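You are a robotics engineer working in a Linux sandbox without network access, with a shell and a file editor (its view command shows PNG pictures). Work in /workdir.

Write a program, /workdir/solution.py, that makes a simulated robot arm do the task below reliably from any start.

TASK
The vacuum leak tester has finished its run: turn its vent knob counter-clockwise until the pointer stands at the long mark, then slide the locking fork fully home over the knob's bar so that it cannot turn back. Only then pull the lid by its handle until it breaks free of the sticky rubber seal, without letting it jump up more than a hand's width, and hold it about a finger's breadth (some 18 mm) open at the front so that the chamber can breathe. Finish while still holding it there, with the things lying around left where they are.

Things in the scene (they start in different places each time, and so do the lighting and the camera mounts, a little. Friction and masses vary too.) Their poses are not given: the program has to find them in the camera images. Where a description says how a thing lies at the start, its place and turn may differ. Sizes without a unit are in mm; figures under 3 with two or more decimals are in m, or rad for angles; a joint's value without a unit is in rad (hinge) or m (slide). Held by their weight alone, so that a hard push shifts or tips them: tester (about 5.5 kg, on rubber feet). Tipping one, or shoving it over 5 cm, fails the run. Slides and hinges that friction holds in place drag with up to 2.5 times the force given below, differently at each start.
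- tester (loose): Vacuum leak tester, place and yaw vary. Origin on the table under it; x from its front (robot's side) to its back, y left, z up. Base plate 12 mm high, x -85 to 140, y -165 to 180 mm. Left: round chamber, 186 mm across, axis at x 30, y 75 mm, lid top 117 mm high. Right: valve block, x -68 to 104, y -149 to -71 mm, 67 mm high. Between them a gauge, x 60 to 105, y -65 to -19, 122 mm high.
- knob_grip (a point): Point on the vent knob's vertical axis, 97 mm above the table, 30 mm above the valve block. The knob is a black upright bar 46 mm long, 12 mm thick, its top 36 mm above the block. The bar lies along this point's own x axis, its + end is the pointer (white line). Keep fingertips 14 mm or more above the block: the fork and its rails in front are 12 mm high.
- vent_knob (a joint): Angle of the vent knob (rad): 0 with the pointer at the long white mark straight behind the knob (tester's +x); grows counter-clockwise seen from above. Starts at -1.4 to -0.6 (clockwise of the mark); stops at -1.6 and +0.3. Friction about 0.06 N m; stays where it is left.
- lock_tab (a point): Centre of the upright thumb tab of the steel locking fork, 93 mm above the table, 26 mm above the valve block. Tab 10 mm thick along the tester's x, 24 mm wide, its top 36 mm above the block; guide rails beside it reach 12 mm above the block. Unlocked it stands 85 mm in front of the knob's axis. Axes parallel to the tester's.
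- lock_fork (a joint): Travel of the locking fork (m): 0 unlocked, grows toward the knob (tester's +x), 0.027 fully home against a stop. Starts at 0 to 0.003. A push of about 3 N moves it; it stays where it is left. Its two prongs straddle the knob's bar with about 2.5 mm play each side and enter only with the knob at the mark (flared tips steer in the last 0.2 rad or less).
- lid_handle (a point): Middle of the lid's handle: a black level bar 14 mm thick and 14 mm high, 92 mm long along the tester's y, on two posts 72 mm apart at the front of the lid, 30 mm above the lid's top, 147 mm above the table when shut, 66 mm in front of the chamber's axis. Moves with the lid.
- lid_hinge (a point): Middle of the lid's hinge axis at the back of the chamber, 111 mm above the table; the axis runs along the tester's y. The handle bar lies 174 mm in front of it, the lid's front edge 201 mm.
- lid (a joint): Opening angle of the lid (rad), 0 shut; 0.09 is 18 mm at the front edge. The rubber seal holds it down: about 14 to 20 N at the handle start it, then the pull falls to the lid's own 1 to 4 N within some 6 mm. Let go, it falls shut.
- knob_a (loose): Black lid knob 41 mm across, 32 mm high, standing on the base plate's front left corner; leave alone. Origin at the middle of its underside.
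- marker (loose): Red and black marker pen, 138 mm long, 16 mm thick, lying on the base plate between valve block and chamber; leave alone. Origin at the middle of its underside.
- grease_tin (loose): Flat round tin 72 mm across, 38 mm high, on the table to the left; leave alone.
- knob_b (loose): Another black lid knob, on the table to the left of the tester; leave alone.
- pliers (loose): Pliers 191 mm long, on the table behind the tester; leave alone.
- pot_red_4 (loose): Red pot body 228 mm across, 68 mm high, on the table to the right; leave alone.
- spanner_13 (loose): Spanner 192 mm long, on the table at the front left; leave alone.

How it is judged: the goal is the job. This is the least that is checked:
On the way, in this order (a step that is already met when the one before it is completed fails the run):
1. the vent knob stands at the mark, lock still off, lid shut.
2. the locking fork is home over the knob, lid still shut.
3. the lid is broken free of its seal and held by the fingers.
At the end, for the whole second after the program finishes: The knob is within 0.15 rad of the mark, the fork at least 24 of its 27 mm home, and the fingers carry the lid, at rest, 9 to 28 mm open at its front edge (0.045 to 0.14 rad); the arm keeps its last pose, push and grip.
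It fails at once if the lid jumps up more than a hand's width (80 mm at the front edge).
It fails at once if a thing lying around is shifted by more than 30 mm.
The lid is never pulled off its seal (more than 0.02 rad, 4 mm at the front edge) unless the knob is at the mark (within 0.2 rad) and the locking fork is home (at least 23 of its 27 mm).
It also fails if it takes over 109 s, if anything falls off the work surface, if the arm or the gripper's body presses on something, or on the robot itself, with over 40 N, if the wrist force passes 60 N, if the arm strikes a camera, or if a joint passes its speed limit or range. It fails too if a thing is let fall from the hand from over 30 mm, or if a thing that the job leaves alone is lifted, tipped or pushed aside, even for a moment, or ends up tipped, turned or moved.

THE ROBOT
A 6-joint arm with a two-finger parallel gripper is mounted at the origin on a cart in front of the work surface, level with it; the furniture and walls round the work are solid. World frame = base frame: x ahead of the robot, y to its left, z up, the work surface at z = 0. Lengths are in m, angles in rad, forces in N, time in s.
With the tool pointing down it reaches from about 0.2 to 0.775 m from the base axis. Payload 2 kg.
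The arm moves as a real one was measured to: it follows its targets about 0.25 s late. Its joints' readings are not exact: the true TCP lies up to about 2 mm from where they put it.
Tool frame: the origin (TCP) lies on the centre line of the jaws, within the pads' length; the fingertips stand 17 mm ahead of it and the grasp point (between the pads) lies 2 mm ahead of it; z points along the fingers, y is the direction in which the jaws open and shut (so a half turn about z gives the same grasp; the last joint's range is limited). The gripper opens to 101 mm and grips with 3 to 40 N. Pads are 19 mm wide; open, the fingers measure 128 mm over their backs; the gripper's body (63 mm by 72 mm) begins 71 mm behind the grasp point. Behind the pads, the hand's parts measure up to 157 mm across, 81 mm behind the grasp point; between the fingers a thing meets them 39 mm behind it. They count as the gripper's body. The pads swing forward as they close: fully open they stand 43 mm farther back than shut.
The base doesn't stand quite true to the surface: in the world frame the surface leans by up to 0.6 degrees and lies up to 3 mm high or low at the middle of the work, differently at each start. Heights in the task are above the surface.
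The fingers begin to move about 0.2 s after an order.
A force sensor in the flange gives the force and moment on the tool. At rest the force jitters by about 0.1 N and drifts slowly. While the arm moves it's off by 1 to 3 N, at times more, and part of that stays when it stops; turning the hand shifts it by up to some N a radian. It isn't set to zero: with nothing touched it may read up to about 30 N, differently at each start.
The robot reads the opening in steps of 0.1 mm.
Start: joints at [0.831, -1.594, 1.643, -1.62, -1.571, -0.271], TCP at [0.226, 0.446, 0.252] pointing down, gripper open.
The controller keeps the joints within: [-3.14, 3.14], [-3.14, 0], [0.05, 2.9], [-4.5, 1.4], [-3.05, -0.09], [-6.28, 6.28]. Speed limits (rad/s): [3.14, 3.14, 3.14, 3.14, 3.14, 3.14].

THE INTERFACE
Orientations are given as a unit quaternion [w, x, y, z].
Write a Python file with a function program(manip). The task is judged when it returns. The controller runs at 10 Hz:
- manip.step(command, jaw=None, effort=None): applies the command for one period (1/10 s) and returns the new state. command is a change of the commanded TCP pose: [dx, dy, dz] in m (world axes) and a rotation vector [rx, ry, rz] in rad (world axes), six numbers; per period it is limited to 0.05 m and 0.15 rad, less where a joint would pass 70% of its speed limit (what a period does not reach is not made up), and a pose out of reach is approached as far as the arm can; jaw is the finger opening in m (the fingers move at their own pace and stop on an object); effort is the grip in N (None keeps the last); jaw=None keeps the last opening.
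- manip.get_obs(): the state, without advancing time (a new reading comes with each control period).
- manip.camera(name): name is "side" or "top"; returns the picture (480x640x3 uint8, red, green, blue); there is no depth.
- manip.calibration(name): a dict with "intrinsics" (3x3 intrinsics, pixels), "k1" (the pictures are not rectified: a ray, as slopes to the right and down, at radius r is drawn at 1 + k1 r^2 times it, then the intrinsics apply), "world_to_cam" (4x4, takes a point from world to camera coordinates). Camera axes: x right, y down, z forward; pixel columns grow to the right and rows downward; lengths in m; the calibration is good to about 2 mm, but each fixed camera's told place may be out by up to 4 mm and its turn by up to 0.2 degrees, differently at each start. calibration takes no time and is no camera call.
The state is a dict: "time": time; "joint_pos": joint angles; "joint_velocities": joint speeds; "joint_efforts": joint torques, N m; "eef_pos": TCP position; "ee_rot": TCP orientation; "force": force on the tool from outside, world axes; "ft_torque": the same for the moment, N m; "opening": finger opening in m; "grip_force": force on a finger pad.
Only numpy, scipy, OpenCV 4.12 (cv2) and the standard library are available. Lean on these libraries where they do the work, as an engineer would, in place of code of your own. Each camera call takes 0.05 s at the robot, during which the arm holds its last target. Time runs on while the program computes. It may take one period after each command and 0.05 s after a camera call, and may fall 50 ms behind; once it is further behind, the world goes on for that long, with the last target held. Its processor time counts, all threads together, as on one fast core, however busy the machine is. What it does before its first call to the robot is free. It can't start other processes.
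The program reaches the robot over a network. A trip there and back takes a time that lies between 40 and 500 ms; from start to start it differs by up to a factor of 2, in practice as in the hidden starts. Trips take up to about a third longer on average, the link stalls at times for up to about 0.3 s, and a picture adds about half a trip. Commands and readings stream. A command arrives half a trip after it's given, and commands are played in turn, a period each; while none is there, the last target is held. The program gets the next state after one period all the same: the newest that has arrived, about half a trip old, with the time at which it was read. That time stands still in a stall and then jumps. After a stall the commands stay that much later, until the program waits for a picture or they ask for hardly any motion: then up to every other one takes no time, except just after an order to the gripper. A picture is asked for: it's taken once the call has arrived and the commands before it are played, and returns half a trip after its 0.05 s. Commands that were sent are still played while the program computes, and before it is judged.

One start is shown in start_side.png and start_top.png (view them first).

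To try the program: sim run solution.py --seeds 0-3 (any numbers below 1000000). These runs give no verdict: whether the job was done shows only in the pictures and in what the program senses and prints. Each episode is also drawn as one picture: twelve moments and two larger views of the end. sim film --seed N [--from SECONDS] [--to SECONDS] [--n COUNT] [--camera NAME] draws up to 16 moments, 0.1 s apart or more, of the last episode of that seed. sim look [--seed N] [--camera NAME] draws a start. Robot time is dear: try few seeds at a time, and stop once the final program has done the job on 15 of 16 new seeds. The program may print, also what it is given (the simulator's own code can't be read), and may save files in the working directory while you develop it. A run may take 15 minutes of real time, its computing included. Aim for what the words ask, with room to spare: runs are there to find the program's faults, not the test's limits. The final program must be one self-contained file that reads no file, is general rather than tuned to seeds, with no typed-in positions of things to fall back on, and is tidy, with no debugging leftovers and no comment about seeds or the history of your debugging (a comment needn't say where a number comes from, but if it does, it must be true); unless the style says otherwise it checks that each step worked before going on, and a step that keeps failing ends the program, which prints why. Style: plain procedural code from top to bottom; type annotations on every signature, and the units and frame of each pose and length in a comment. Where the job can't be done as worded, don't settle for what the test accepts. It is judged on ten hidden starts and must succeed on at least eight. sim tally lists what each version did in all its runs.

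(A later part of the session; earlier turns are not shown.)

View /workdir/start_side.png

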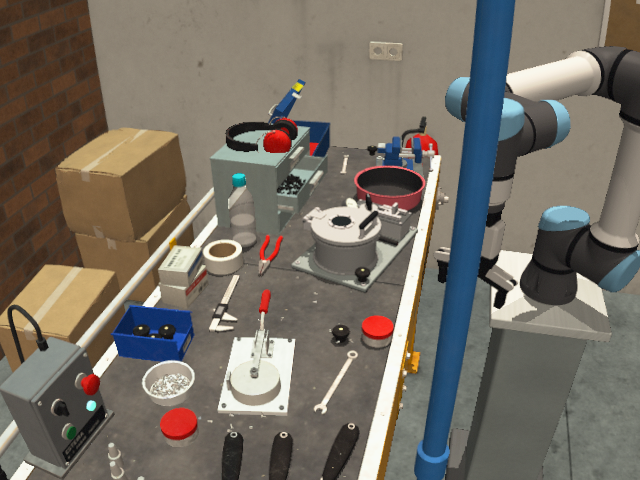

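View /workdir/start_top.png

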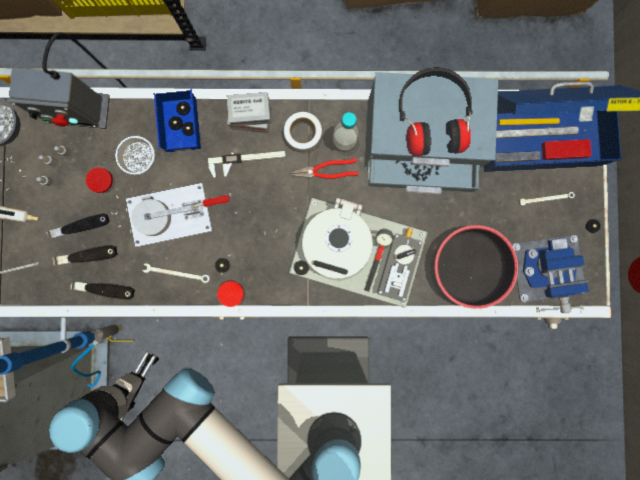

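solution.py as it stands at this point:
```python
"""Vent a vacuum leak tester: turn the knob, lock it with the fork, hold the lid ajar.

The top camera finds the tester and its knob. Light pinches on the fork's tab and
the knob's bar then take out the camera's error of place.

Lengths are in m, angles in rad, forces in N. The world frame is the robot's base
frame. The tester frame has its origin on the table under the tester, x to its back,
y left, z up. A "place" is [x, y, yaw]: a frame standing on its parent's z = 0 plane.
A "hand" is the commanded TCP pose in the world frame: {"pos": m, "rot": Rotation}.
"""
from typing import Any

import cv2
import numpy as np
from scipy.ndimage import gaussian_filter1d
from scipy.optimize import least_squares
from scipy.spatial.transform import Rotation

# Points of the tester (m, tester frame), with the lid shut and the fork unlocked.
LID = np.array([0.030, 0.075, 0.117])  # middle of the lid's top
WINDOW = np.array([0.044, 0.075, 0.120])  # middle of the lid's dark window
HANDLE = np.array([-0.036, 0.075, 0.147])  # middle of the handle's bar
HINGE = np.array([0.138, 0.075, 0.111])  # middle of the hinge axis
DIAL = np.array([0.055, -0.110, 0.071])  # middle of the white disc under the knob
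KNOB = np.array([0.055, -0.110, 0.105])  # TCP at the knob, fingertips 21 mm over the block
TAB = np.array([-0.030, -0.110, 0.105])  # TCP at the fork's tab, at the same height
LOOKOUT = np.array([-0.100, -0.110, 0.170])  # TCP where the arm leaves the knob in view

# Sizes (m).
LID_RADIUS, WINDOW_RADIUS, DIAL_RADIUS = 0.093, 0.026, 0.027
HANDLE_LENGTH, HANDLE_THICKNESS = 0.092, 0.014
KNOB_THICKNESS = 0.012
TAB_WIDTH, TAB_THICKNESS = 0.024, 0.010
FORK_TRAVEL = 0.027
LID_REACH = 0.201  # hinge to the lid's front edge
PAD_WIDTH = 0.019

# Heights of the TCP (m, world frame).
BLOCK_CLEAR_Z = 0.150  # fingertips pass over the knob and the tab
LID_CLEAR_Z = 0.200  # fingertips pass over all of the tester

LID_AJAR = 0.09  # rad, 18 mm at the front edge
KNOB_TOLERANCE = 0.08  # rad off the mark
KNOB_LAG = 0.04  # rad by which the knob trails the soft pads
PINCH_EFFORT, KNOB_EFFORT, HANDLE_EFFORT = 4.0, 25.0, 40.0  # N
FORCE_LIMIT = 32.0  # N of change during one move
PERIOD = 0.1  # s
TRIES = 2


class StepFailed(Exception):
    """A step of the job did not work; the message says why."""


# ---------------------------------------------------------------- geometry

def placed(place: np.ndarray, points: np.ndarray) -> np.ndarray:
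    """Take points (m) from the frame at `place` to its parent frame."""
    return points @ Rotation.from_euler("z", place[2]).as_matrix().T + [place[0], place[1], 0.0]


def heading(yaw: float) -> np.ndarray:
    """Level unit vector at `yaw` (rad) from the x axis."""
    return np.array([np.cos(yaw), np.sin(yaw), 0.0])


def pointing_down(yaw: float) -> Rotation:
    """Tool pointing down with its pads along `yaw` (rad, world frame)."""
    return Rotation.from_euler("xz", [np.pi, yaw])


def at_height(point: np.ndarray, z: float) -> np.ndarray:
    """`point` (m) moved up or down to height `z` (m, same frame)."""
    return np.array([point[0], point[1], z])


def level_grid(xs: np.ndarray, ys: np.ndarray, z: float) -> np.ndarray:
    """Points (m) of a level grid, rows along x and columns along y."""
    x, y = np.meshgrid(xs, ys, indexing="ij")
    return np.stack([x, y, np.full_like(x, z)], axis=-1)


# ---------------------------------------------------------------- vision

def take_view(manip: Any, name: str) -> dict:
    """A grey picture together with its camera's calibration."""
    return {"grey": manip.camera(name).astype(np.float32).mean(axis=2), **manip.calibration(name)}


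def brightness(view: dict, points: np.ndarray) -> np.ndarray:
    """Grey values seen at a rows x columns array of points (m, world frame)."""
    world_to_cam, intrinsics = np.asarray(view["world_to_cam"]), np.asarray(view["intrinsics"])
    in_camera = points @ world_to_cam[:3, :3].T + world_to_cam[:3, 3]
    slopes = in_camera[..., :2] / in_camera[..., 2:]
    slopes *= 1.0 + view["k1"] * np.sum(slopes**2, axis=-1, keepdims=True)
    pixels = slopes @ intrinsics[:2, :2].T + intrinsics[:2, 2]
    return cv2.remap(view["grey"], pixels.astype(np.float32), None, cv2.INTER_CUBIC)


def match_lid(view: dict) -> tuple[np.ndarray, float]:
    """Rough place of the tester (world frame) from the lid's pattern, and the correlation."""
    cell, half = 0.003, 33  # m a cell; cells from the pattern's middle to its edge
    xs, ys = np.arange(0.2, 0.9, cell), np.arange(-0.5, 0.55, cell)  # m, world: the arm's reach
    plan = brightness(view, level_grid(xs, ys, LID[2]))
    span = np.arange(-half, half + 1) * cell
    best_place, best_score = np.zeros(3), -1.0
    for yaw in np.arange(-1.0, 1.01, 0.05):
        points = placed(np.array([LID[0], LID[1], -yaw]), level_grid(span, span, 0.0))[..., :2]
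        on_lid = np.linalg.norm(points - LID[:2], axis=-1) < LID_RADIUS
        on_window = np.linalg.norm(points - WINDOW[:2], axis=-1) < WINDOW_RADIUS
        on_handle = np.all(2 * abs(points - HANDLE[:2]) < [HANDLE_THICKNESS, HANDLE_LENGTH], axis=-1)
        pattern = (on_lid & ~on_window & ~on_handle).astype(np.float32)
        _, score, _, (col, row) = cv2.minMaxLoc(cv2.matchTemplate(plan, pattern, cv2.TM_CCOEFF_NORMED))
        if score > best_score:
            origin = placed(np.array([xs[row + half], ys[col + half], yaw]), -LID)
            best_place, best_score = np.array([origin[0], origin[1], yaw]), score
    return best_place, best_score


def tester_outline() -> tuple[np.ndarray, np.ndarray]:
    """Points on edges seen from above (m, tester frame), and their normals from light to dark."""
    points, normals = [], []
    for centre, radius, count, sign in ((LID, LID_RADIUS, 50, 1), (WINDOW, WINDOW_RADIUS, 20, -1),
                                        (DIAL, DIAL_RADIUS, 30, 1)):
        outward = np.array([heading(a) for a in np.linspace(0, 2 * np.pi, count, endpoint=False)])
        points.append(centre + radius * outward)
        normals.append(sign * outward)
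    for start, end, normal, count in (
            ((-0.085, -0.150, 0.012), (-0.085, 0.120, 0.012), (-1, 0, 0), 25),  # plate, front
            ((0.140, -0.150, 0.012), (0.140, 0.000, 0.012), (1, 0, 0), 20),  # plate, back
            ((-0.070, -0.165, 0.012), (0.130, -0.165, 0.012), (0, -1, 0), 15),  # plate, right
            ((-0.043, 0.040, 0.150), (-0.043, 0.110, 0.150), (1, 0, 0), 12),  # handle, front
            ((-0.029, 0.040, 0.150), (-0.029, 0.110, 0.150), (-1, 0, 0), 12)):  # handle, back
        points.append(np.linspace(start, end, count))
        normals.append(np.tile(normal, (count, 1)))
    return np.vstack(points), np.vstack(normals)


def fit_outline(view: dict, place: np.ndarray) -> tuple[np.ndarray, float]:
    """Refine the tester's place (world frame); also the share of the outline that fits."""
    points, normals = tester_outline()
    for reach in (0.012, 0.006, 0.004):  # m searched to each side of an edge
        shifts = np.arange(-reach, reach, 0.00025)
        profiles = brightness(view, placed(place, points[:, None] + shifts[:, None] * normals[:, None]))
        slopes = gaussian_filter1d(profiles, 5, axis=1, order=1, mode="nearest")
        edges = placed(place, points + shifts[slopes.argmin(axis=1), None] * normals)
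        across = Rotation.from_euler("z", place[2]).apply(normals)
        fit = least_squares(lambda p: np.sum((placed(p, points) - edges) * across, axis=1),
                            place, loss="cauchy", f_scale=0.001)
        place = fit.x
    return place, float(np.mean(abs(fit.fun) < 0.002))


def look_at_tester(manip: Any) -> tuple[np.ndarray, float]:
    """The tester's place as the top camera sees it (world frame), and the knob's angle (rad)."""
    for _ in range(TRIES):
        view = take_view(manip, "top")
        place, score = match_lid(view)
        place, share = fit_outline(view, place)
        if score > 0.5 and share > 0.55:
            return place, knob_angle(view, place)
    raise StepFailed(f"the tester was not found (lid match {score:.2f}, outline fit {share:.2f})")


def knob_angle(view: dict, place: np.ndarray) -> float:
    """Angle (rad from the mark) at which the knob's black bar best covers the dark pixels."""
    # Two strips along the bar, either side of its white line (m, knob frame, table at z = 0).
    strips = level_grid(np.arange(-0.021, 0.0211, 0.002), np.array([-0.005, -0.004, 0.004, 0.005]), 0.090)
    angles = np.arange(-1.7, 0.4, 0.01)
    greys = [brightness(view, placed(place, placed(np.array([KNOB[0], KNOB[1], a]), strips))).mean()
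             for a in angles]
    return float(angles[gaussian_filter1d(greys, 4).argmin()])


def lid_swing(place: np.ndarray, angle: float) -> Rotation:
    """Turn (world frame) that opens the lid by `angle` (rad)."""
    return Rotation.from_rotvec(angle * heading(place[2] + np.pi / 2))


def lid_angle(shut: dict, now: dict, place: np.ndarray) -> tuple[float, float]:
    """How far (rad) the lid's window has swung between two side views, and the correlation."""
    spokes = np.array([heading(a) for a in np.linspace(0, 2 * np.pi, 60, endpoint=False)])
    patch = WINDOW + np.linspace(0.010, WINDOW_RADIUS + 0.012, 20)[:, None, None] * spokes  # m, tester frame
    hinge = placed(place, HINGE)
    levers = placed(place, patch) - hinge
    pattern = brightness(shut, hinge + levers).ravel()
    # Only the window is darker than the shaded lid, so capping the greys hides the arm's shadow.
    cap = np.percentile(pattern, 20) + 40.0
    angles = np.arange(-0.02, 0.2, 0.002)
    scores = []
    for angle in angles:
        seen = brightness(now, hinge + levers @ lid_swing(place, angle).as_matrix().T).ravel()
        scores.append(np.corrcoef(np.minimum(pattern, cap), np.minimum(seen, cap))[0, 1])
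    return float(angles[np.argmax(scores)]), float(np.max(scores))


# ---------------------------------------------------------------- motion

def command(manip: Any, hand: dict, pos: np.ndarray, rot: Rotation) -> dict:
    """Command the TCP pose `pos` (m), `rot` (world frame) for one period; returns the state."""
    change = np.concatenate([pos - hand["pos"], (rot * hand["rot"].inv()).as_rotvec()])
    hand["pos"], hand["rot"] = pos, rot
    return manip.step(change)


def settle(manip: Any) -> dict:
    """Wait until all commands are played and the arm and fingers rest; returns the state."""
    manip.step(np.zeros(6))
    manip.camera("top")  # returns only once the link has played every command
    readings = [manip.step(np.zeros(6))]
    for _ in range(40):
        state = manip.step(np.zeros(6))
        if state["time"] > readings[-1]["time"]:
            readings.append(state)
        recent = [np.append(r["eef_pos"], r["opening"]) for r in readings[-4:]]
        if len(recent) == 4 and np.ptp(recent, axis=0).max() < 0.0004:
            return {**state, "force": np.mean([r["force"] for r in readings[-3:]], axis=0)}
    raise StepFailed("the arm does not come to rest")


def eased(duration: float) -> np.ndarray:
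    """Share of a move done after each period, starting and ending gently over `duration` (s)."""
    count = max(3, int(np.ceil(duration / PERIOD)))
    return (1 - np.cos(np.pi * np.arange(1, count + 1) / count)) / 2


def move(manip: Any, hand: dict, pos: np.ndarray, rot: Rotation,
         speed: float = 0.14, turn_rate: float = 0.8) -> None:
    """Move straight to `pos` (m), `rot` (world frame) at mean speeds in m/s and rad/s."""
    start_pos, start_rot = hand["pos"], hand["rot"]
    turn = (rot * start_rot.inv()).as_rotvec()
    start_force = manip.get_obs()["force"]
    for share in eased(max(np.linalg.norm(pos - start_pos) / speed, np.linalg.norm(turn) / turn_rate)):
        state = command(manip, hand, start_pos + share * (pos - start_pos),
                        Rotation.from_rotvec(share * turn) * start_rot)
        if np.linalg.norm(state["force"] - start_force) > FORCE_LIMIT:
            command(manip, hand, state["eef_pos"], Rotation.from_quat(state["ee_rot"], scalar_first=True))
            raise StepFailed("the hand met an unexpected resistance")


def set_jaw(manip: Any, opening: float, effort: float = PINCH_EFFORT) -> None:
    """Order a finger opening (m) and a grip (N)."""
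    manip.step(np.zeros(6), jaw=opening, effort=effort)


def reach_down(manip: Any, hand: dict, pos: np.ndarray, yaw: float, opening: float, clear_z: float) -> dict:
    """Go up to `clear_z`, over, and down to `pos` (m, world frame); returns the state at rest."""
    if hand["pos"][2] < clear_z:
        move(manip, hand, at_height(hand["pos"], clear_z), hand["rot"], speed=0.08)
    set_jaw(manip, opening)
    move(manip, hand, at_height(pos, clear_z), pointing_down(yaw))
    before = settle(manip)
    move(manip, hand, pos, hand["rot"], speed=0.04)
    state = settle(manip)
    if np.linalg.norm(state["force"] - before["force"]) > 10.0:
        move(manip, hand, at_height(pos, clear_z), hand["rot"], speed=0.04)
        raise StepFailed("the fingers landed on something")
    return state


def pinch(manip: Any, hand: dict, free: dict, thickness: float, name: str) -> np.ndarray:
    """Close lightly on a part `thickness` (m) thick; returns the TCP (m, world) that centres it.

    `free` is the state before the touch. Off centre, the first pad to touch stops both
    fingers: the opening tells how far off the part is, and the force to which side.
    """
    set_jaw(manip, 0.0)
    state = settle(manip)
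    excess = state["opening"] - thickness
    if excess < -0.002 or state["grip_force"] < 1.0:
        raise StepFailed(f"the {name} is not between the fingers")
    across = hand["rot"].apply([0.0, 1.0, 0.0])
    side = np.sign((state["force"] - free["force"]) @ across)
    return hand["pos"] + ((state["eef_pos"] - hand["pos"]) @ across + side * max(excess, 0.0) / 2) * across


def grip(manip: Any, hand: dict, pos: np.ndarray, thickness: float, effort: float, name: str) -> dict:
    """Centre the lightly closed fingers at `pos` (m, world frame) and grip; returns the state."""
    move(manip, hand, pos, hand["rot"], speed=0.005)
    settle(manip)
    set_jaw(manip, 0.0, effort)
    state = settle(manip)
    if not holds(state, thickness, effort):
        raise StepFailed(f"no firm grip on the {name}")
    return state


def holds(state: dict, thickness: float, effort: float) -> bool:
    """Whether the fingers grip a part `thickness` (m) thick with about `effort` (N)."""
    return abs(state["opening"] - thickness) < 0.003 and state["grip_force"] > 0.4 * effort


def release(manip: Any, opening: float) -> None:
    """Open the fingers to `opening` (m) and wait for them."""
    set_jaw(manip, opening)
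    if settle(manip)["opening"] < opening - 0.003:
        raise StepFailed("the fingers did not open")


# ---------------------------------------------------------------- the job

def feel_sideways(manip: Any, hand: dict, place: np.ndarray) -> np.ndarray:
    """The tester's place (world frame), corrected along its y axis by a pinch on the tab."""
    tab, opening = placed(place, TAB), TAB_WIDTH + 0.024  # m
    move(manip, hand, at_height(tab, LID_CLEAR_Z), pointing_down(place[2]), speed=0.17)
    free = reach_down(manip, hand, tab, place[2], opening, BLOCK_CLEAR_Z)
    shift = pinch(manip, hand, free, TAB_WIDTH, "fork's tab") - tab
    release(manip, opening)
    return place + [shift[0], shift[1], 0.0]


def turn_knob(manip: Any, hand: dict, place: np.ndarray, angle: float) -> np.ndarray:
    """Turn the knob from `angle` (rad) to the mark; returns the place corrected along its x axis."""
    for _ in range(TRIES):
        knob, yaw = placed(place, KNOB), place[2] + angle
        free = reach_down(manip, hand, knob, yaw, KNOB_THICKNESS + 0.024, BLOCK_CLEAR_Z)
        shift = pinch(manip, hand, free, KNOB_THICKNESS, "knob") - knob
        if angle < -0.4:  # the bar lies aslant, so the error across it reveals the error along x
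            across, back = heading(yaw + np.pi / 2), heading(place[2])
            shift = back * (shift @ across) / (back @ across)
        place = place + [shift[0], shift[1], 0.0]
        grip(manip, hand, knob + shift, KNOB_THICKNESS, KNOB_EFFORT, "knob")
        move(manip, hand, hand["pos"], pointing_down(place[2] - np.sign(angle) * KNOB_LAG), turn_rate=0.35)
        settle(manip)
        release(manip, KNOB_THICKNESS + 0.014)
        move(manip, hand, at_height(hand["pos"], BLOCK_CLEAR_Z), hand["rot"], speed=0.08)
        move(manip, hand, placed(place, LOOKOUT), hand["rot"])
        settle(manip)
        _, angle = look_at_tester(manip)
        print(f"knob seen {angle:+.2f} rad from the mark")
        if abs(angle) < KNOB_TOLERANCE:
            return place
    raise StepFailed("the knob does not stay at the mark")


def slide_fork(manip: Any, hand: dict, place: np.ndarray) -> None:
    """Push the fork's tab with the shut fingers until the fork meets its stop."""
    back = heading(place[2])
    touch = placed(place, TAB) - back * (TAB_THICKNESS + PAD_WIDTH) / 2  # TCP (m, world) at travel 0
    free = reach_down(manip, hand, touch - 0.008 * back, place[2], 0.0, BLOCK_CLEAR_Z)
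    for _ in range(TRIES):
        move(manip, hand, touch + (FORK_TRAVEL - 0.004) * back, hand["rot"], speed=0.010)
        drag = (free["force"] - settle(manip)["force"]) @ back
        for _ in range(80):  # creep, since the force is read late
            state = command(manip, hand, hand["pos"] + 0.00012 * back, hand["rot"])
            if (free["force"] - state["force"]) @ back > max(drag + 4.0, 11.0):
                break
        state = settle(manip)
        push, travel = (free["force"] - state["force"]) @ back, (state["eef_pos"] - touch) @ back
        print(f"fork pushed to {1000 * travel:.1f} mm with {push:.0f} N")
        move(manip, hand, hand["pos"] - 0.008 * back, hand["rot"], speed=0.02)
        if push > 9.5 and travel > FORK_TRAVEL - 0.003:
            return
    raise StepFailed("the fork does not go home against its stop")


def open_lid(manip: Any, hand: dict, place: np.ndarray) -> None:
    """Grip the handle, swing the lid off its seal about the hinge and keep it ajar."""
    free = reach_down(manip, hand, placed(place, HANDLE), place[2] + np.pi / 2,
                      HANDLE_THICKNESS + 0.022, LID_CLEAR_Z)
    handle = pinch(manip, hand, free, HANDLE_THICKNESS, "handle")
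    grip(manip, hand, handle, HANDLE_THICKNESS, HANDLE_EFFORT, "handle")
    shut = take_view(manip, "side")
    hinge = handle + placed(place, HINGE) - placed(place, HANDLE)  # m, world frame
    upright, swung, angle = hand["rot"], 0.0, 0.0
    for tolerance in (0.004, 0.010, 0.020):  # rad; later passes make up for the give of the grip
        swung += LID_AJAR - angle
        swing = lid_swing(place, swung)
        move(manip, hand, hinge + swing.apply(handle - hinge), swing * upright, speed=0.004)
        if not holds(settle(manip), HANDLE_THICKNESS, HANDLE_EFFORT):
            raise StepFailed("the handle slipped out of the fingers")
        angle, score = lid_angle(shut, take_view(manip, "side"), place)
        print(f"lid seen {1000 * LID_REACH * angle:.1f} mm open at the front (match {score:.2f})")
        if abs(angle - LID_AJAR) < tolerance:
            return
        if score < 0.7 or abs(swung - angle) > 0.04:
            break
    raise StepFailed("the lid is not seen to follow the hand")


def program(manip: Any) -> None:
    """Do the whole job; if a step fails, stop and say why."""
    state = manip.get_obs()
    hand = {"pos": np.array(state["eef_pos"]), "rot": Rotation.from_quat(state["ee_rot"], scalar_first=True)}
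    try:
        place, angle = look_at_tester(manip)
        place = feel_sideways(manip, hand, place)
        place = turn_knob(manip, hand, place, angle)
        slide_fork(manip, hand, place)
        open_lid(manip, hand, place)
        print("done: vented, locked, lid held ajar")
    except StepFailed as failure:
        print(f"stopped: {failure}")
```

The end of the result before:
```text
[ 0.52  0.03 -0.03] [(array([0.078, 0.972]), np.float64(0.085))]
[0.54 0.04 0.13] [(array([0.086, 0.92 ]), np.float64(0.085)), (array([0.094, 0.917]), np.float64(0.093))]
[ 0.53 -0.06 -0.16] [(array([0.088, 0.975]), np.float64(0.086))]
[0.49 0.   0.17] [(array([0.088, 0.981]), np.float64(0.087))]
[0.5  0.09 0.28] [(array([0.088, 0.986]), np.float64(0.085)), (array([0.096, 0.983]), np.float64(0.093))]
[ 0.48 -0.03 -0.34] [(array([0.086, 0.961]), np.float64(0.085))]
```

```bash
cd /workdir; python - <<'E'
s=open('solution.py').read()
def r(a,b):
    global s
    assert a in s,a
    s=s.replace(a,b)
r('''A "hand" is the commanded TCP pose in the world frame: {"pos": m, "rot": Rotation}.''','''A "hand" holds, in the world frame, the commanded TCP pose ("pos" in m, "rot") and
the force sensor's last reading with nothing touched ("tare" in N).''')
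r("FORCE_LIMIT = 32.0  # N of change during one move","FORCE_LIMIT = 32.0  # N on the hand that stops a move")
r("LID_AJAR = 0.09  # rad, 18 mm at the front edge\n","LID_AJAR = 0.09  # rad, 18 mm at the front edge\nLID_TOLERANCE = 0.018  # rad off that\nLID_LAG = 0.005  # rad by which the lid trails the commanded pose\n")
r('''    start_force = manip.get_obs()["force"]\n''','')
r('state["force"] - start_force','state["force"] - hand["tare"]')
r('''clear_z: float) -> dict:
    """Go up to `clear_z`, over, and down to `pos` (m, world frame); returns the state at rest."""''','''clear_z: float) -> None:
    """Go up to `clear_z`, over, and down to `pos` (m, world frame), and take the tare there."""''')
r('''    before = settle(manip)
    move(manip, hand, pos, hand["rot"], speed=0.04)
    state = settle(manip)
    if np.linalg.norm(state["force"] - before["force"]) > 10.0:''','''    hand["tare"] = settle(manip)["force"]
    move(manip, hand, pos, hand["rot"], speed=0.04)
    force = settle(manip)["force"]
    if np.linalg.norm(force - hand["tare"]) > 10.0:''')
r('''landed on something")
    return state''','''landed on something")
    hand["tare"] = force''')
r("hand: dict, free: dict, ","hand: dict, ")
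r('''    `free` is the state before the touch. Off centre, the first pad to touch stops both
    fingers: the opening tells how far off the part is, and the force to which side.''','''    Off centre, the first pad to touch stops both fingers: the opening tells how far
    off the part is, and the force to which side.''')
r('free["force"]','hand["tare"]')
r("free = reach_down","reach_down")
r("hand, free, ","hand, ")
r('''    reach_down(manip, hand, placed(place, HANDLE), place[2] + np.pi / 2,
                      HANDLE_THICKNESS + 0.022, LID_CLEAR_Z)''','''    reach_down(manip, hand, placed(place, HANDLE), place[2] + np.pi / 2, HANDLE_THICKNESS + 0.022, LID_CLEAR_Z)''')
r('''effort: float, name: str) -> dict:
    """Centre the lightly closed fingers at `pos` (m, world frame) and grip; returns the state."""''','''effort: float, name: str) -> None:
    """Centre the lightly closed fingers at `pos` (m, world frame) and grip with `effort` (N)."""''')
r('''    state = settle(manip)
    if not holds(state, thickness, effort):
        raise StepFailed(f"no firm grip on the {name}")
    return state''','''    if not holds(settle(manip), thickness, effort):
        raise StepFailed(f"no firm grip on the {name}")''')
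a=s.index("    upright, swung, angle =");b=s.index("def program")
s=s[:a]+'''    upright, target = hand["rot"], LID_AJAR + LID_LAG
    for _ in range(TRIES):
        swing = lid_swing(place, target)
        move(manip, hand, hinge + swing.apply(handle - hinge), swing * upright, speed=0.004)
        if not holds(settle(manip), HANDLE_THICKNESS, HANDLE_EFFORT):
            raise StepFailed("the handle slipped out of the fingers")
        angle, score = lid_angle(shut, take_view(manip, "side"), place)
        print(f"lid seen {1000 * LID_REACH * angle:.1f} mm open at the front (match {score:.2f})")
        if score < 0.7 or abs(target - angle) > 0.045:
            raise StepFailed("the lid is not seen to follow the hand")
        if abs(angle - LID_AJAR) < LID_TOLERANCE:
            return
        target += LID_AJAR - angle
    raise StepFailed("the lid does not stay at the opening asked for")


'''+s[b:]
r('''    hand = {"pos": np.array(state["eef_pos"]), "rot": Rotation.from_quat(state["ee_rot"], scalar_first=True)}''','''    hand = {"pos": np.array(state["eef_pos"]), "tare": np.array(state["force"]),
            "rot": Rotation.from_quat(state["ee_rot"], scalar_first=True)}''')
r('''    tab, opening = placed(place, TAB), TAB_WIDTH + 0.024  # m''','''    tab, opening = placed(place, TAB), TAB_WIDTH + 0.024  # m, world frame; m''')
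r('''        knob, yaw = placed(place, KNOB), place[2] + angle''','''        knob, yaw = placed(place, KNOB), place[2] + angle  # m and rad, world frame''')
r('''        move(manip, hand, hand["pos"], pointing_down(place[2] - np''','''        move(manip, hand, hand["pos"], pointing_down(place[2] - np''')
r('''        _, angle = look_at_tester(manip)''','''        _, angle = look_at_tester(manip)''')
open('solution.py','w').write(s)
E
sim run solution.py --seeds 100-103
```

```text
seed 100: ran (64.15 s, 0.17 s of it while the program computed)
  peaks (forces smoothed over 0.04 s; joint_speed as a share of its limit): {'wrist_N': 19.94, 'joint_speed': 0.38}
  printed:
    knob seen +0.01 rad from the mark
    fork pushed to 27.1 mm with 17 N
    lid seen 18.1 mm open at the front (match 0.98)
    done: vented, locked, lid held ajar
seed 101: ran (56.23 s, 0.17 s of it while the program computed)
  peaks (forces smoothed over 0.04 s; joint_speed as a share of its limit): {'wrist_N': 21.46, 'joint_speed': 0.38}
  printed:
    knob seen +0.01 rad from the mark
    fork pushed to 26.5 mm with 16 N
    lid seen 18.5 mm open at the front (match 0.97)
    done: vented, locked, lid held ajar
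seed 102: ran (58.48 s, 0.17 s of it while the program computed)
  peaks (forces smoothed over 0.04 s; joint_speed as a share of its limit): {'wrist_N': 18.14, 'joint_speed': 0.4}
  printed:
    knob seen +0.01 rad from the mark
    fork pushed to 26.6 mm with 16 N
    lid seen 18.1 mm open at the front (match 0.98)
    done: vented, locked, lid held ajar
seed 103: ran (66.71 s, 0.17 s of it while the program computed)
  peaks (forces smoothed over 0.04 s; joint_speed as a share of its limit): {'wrist_N': 22.77, 'joint_speed': 0.38}
  printed:
    knob seen -0.01 rad from the mark
    fork pushed to 27.5 mm with 18 N
    lid seen 16.9 mm open at the front (match 0.95)
    done: vented, locked, lid held ajar
seed 100 drawn, picture: /workdir/pics/film_19_100.png
seed 101 drawn, picture: /workdir/pics/film_19_101.png
seed 102 drawn, picture: /workdir/pics/film_19_102.png
seed 103 drawn, picture: /workdir/pics/film_19_103.png
4 run
```

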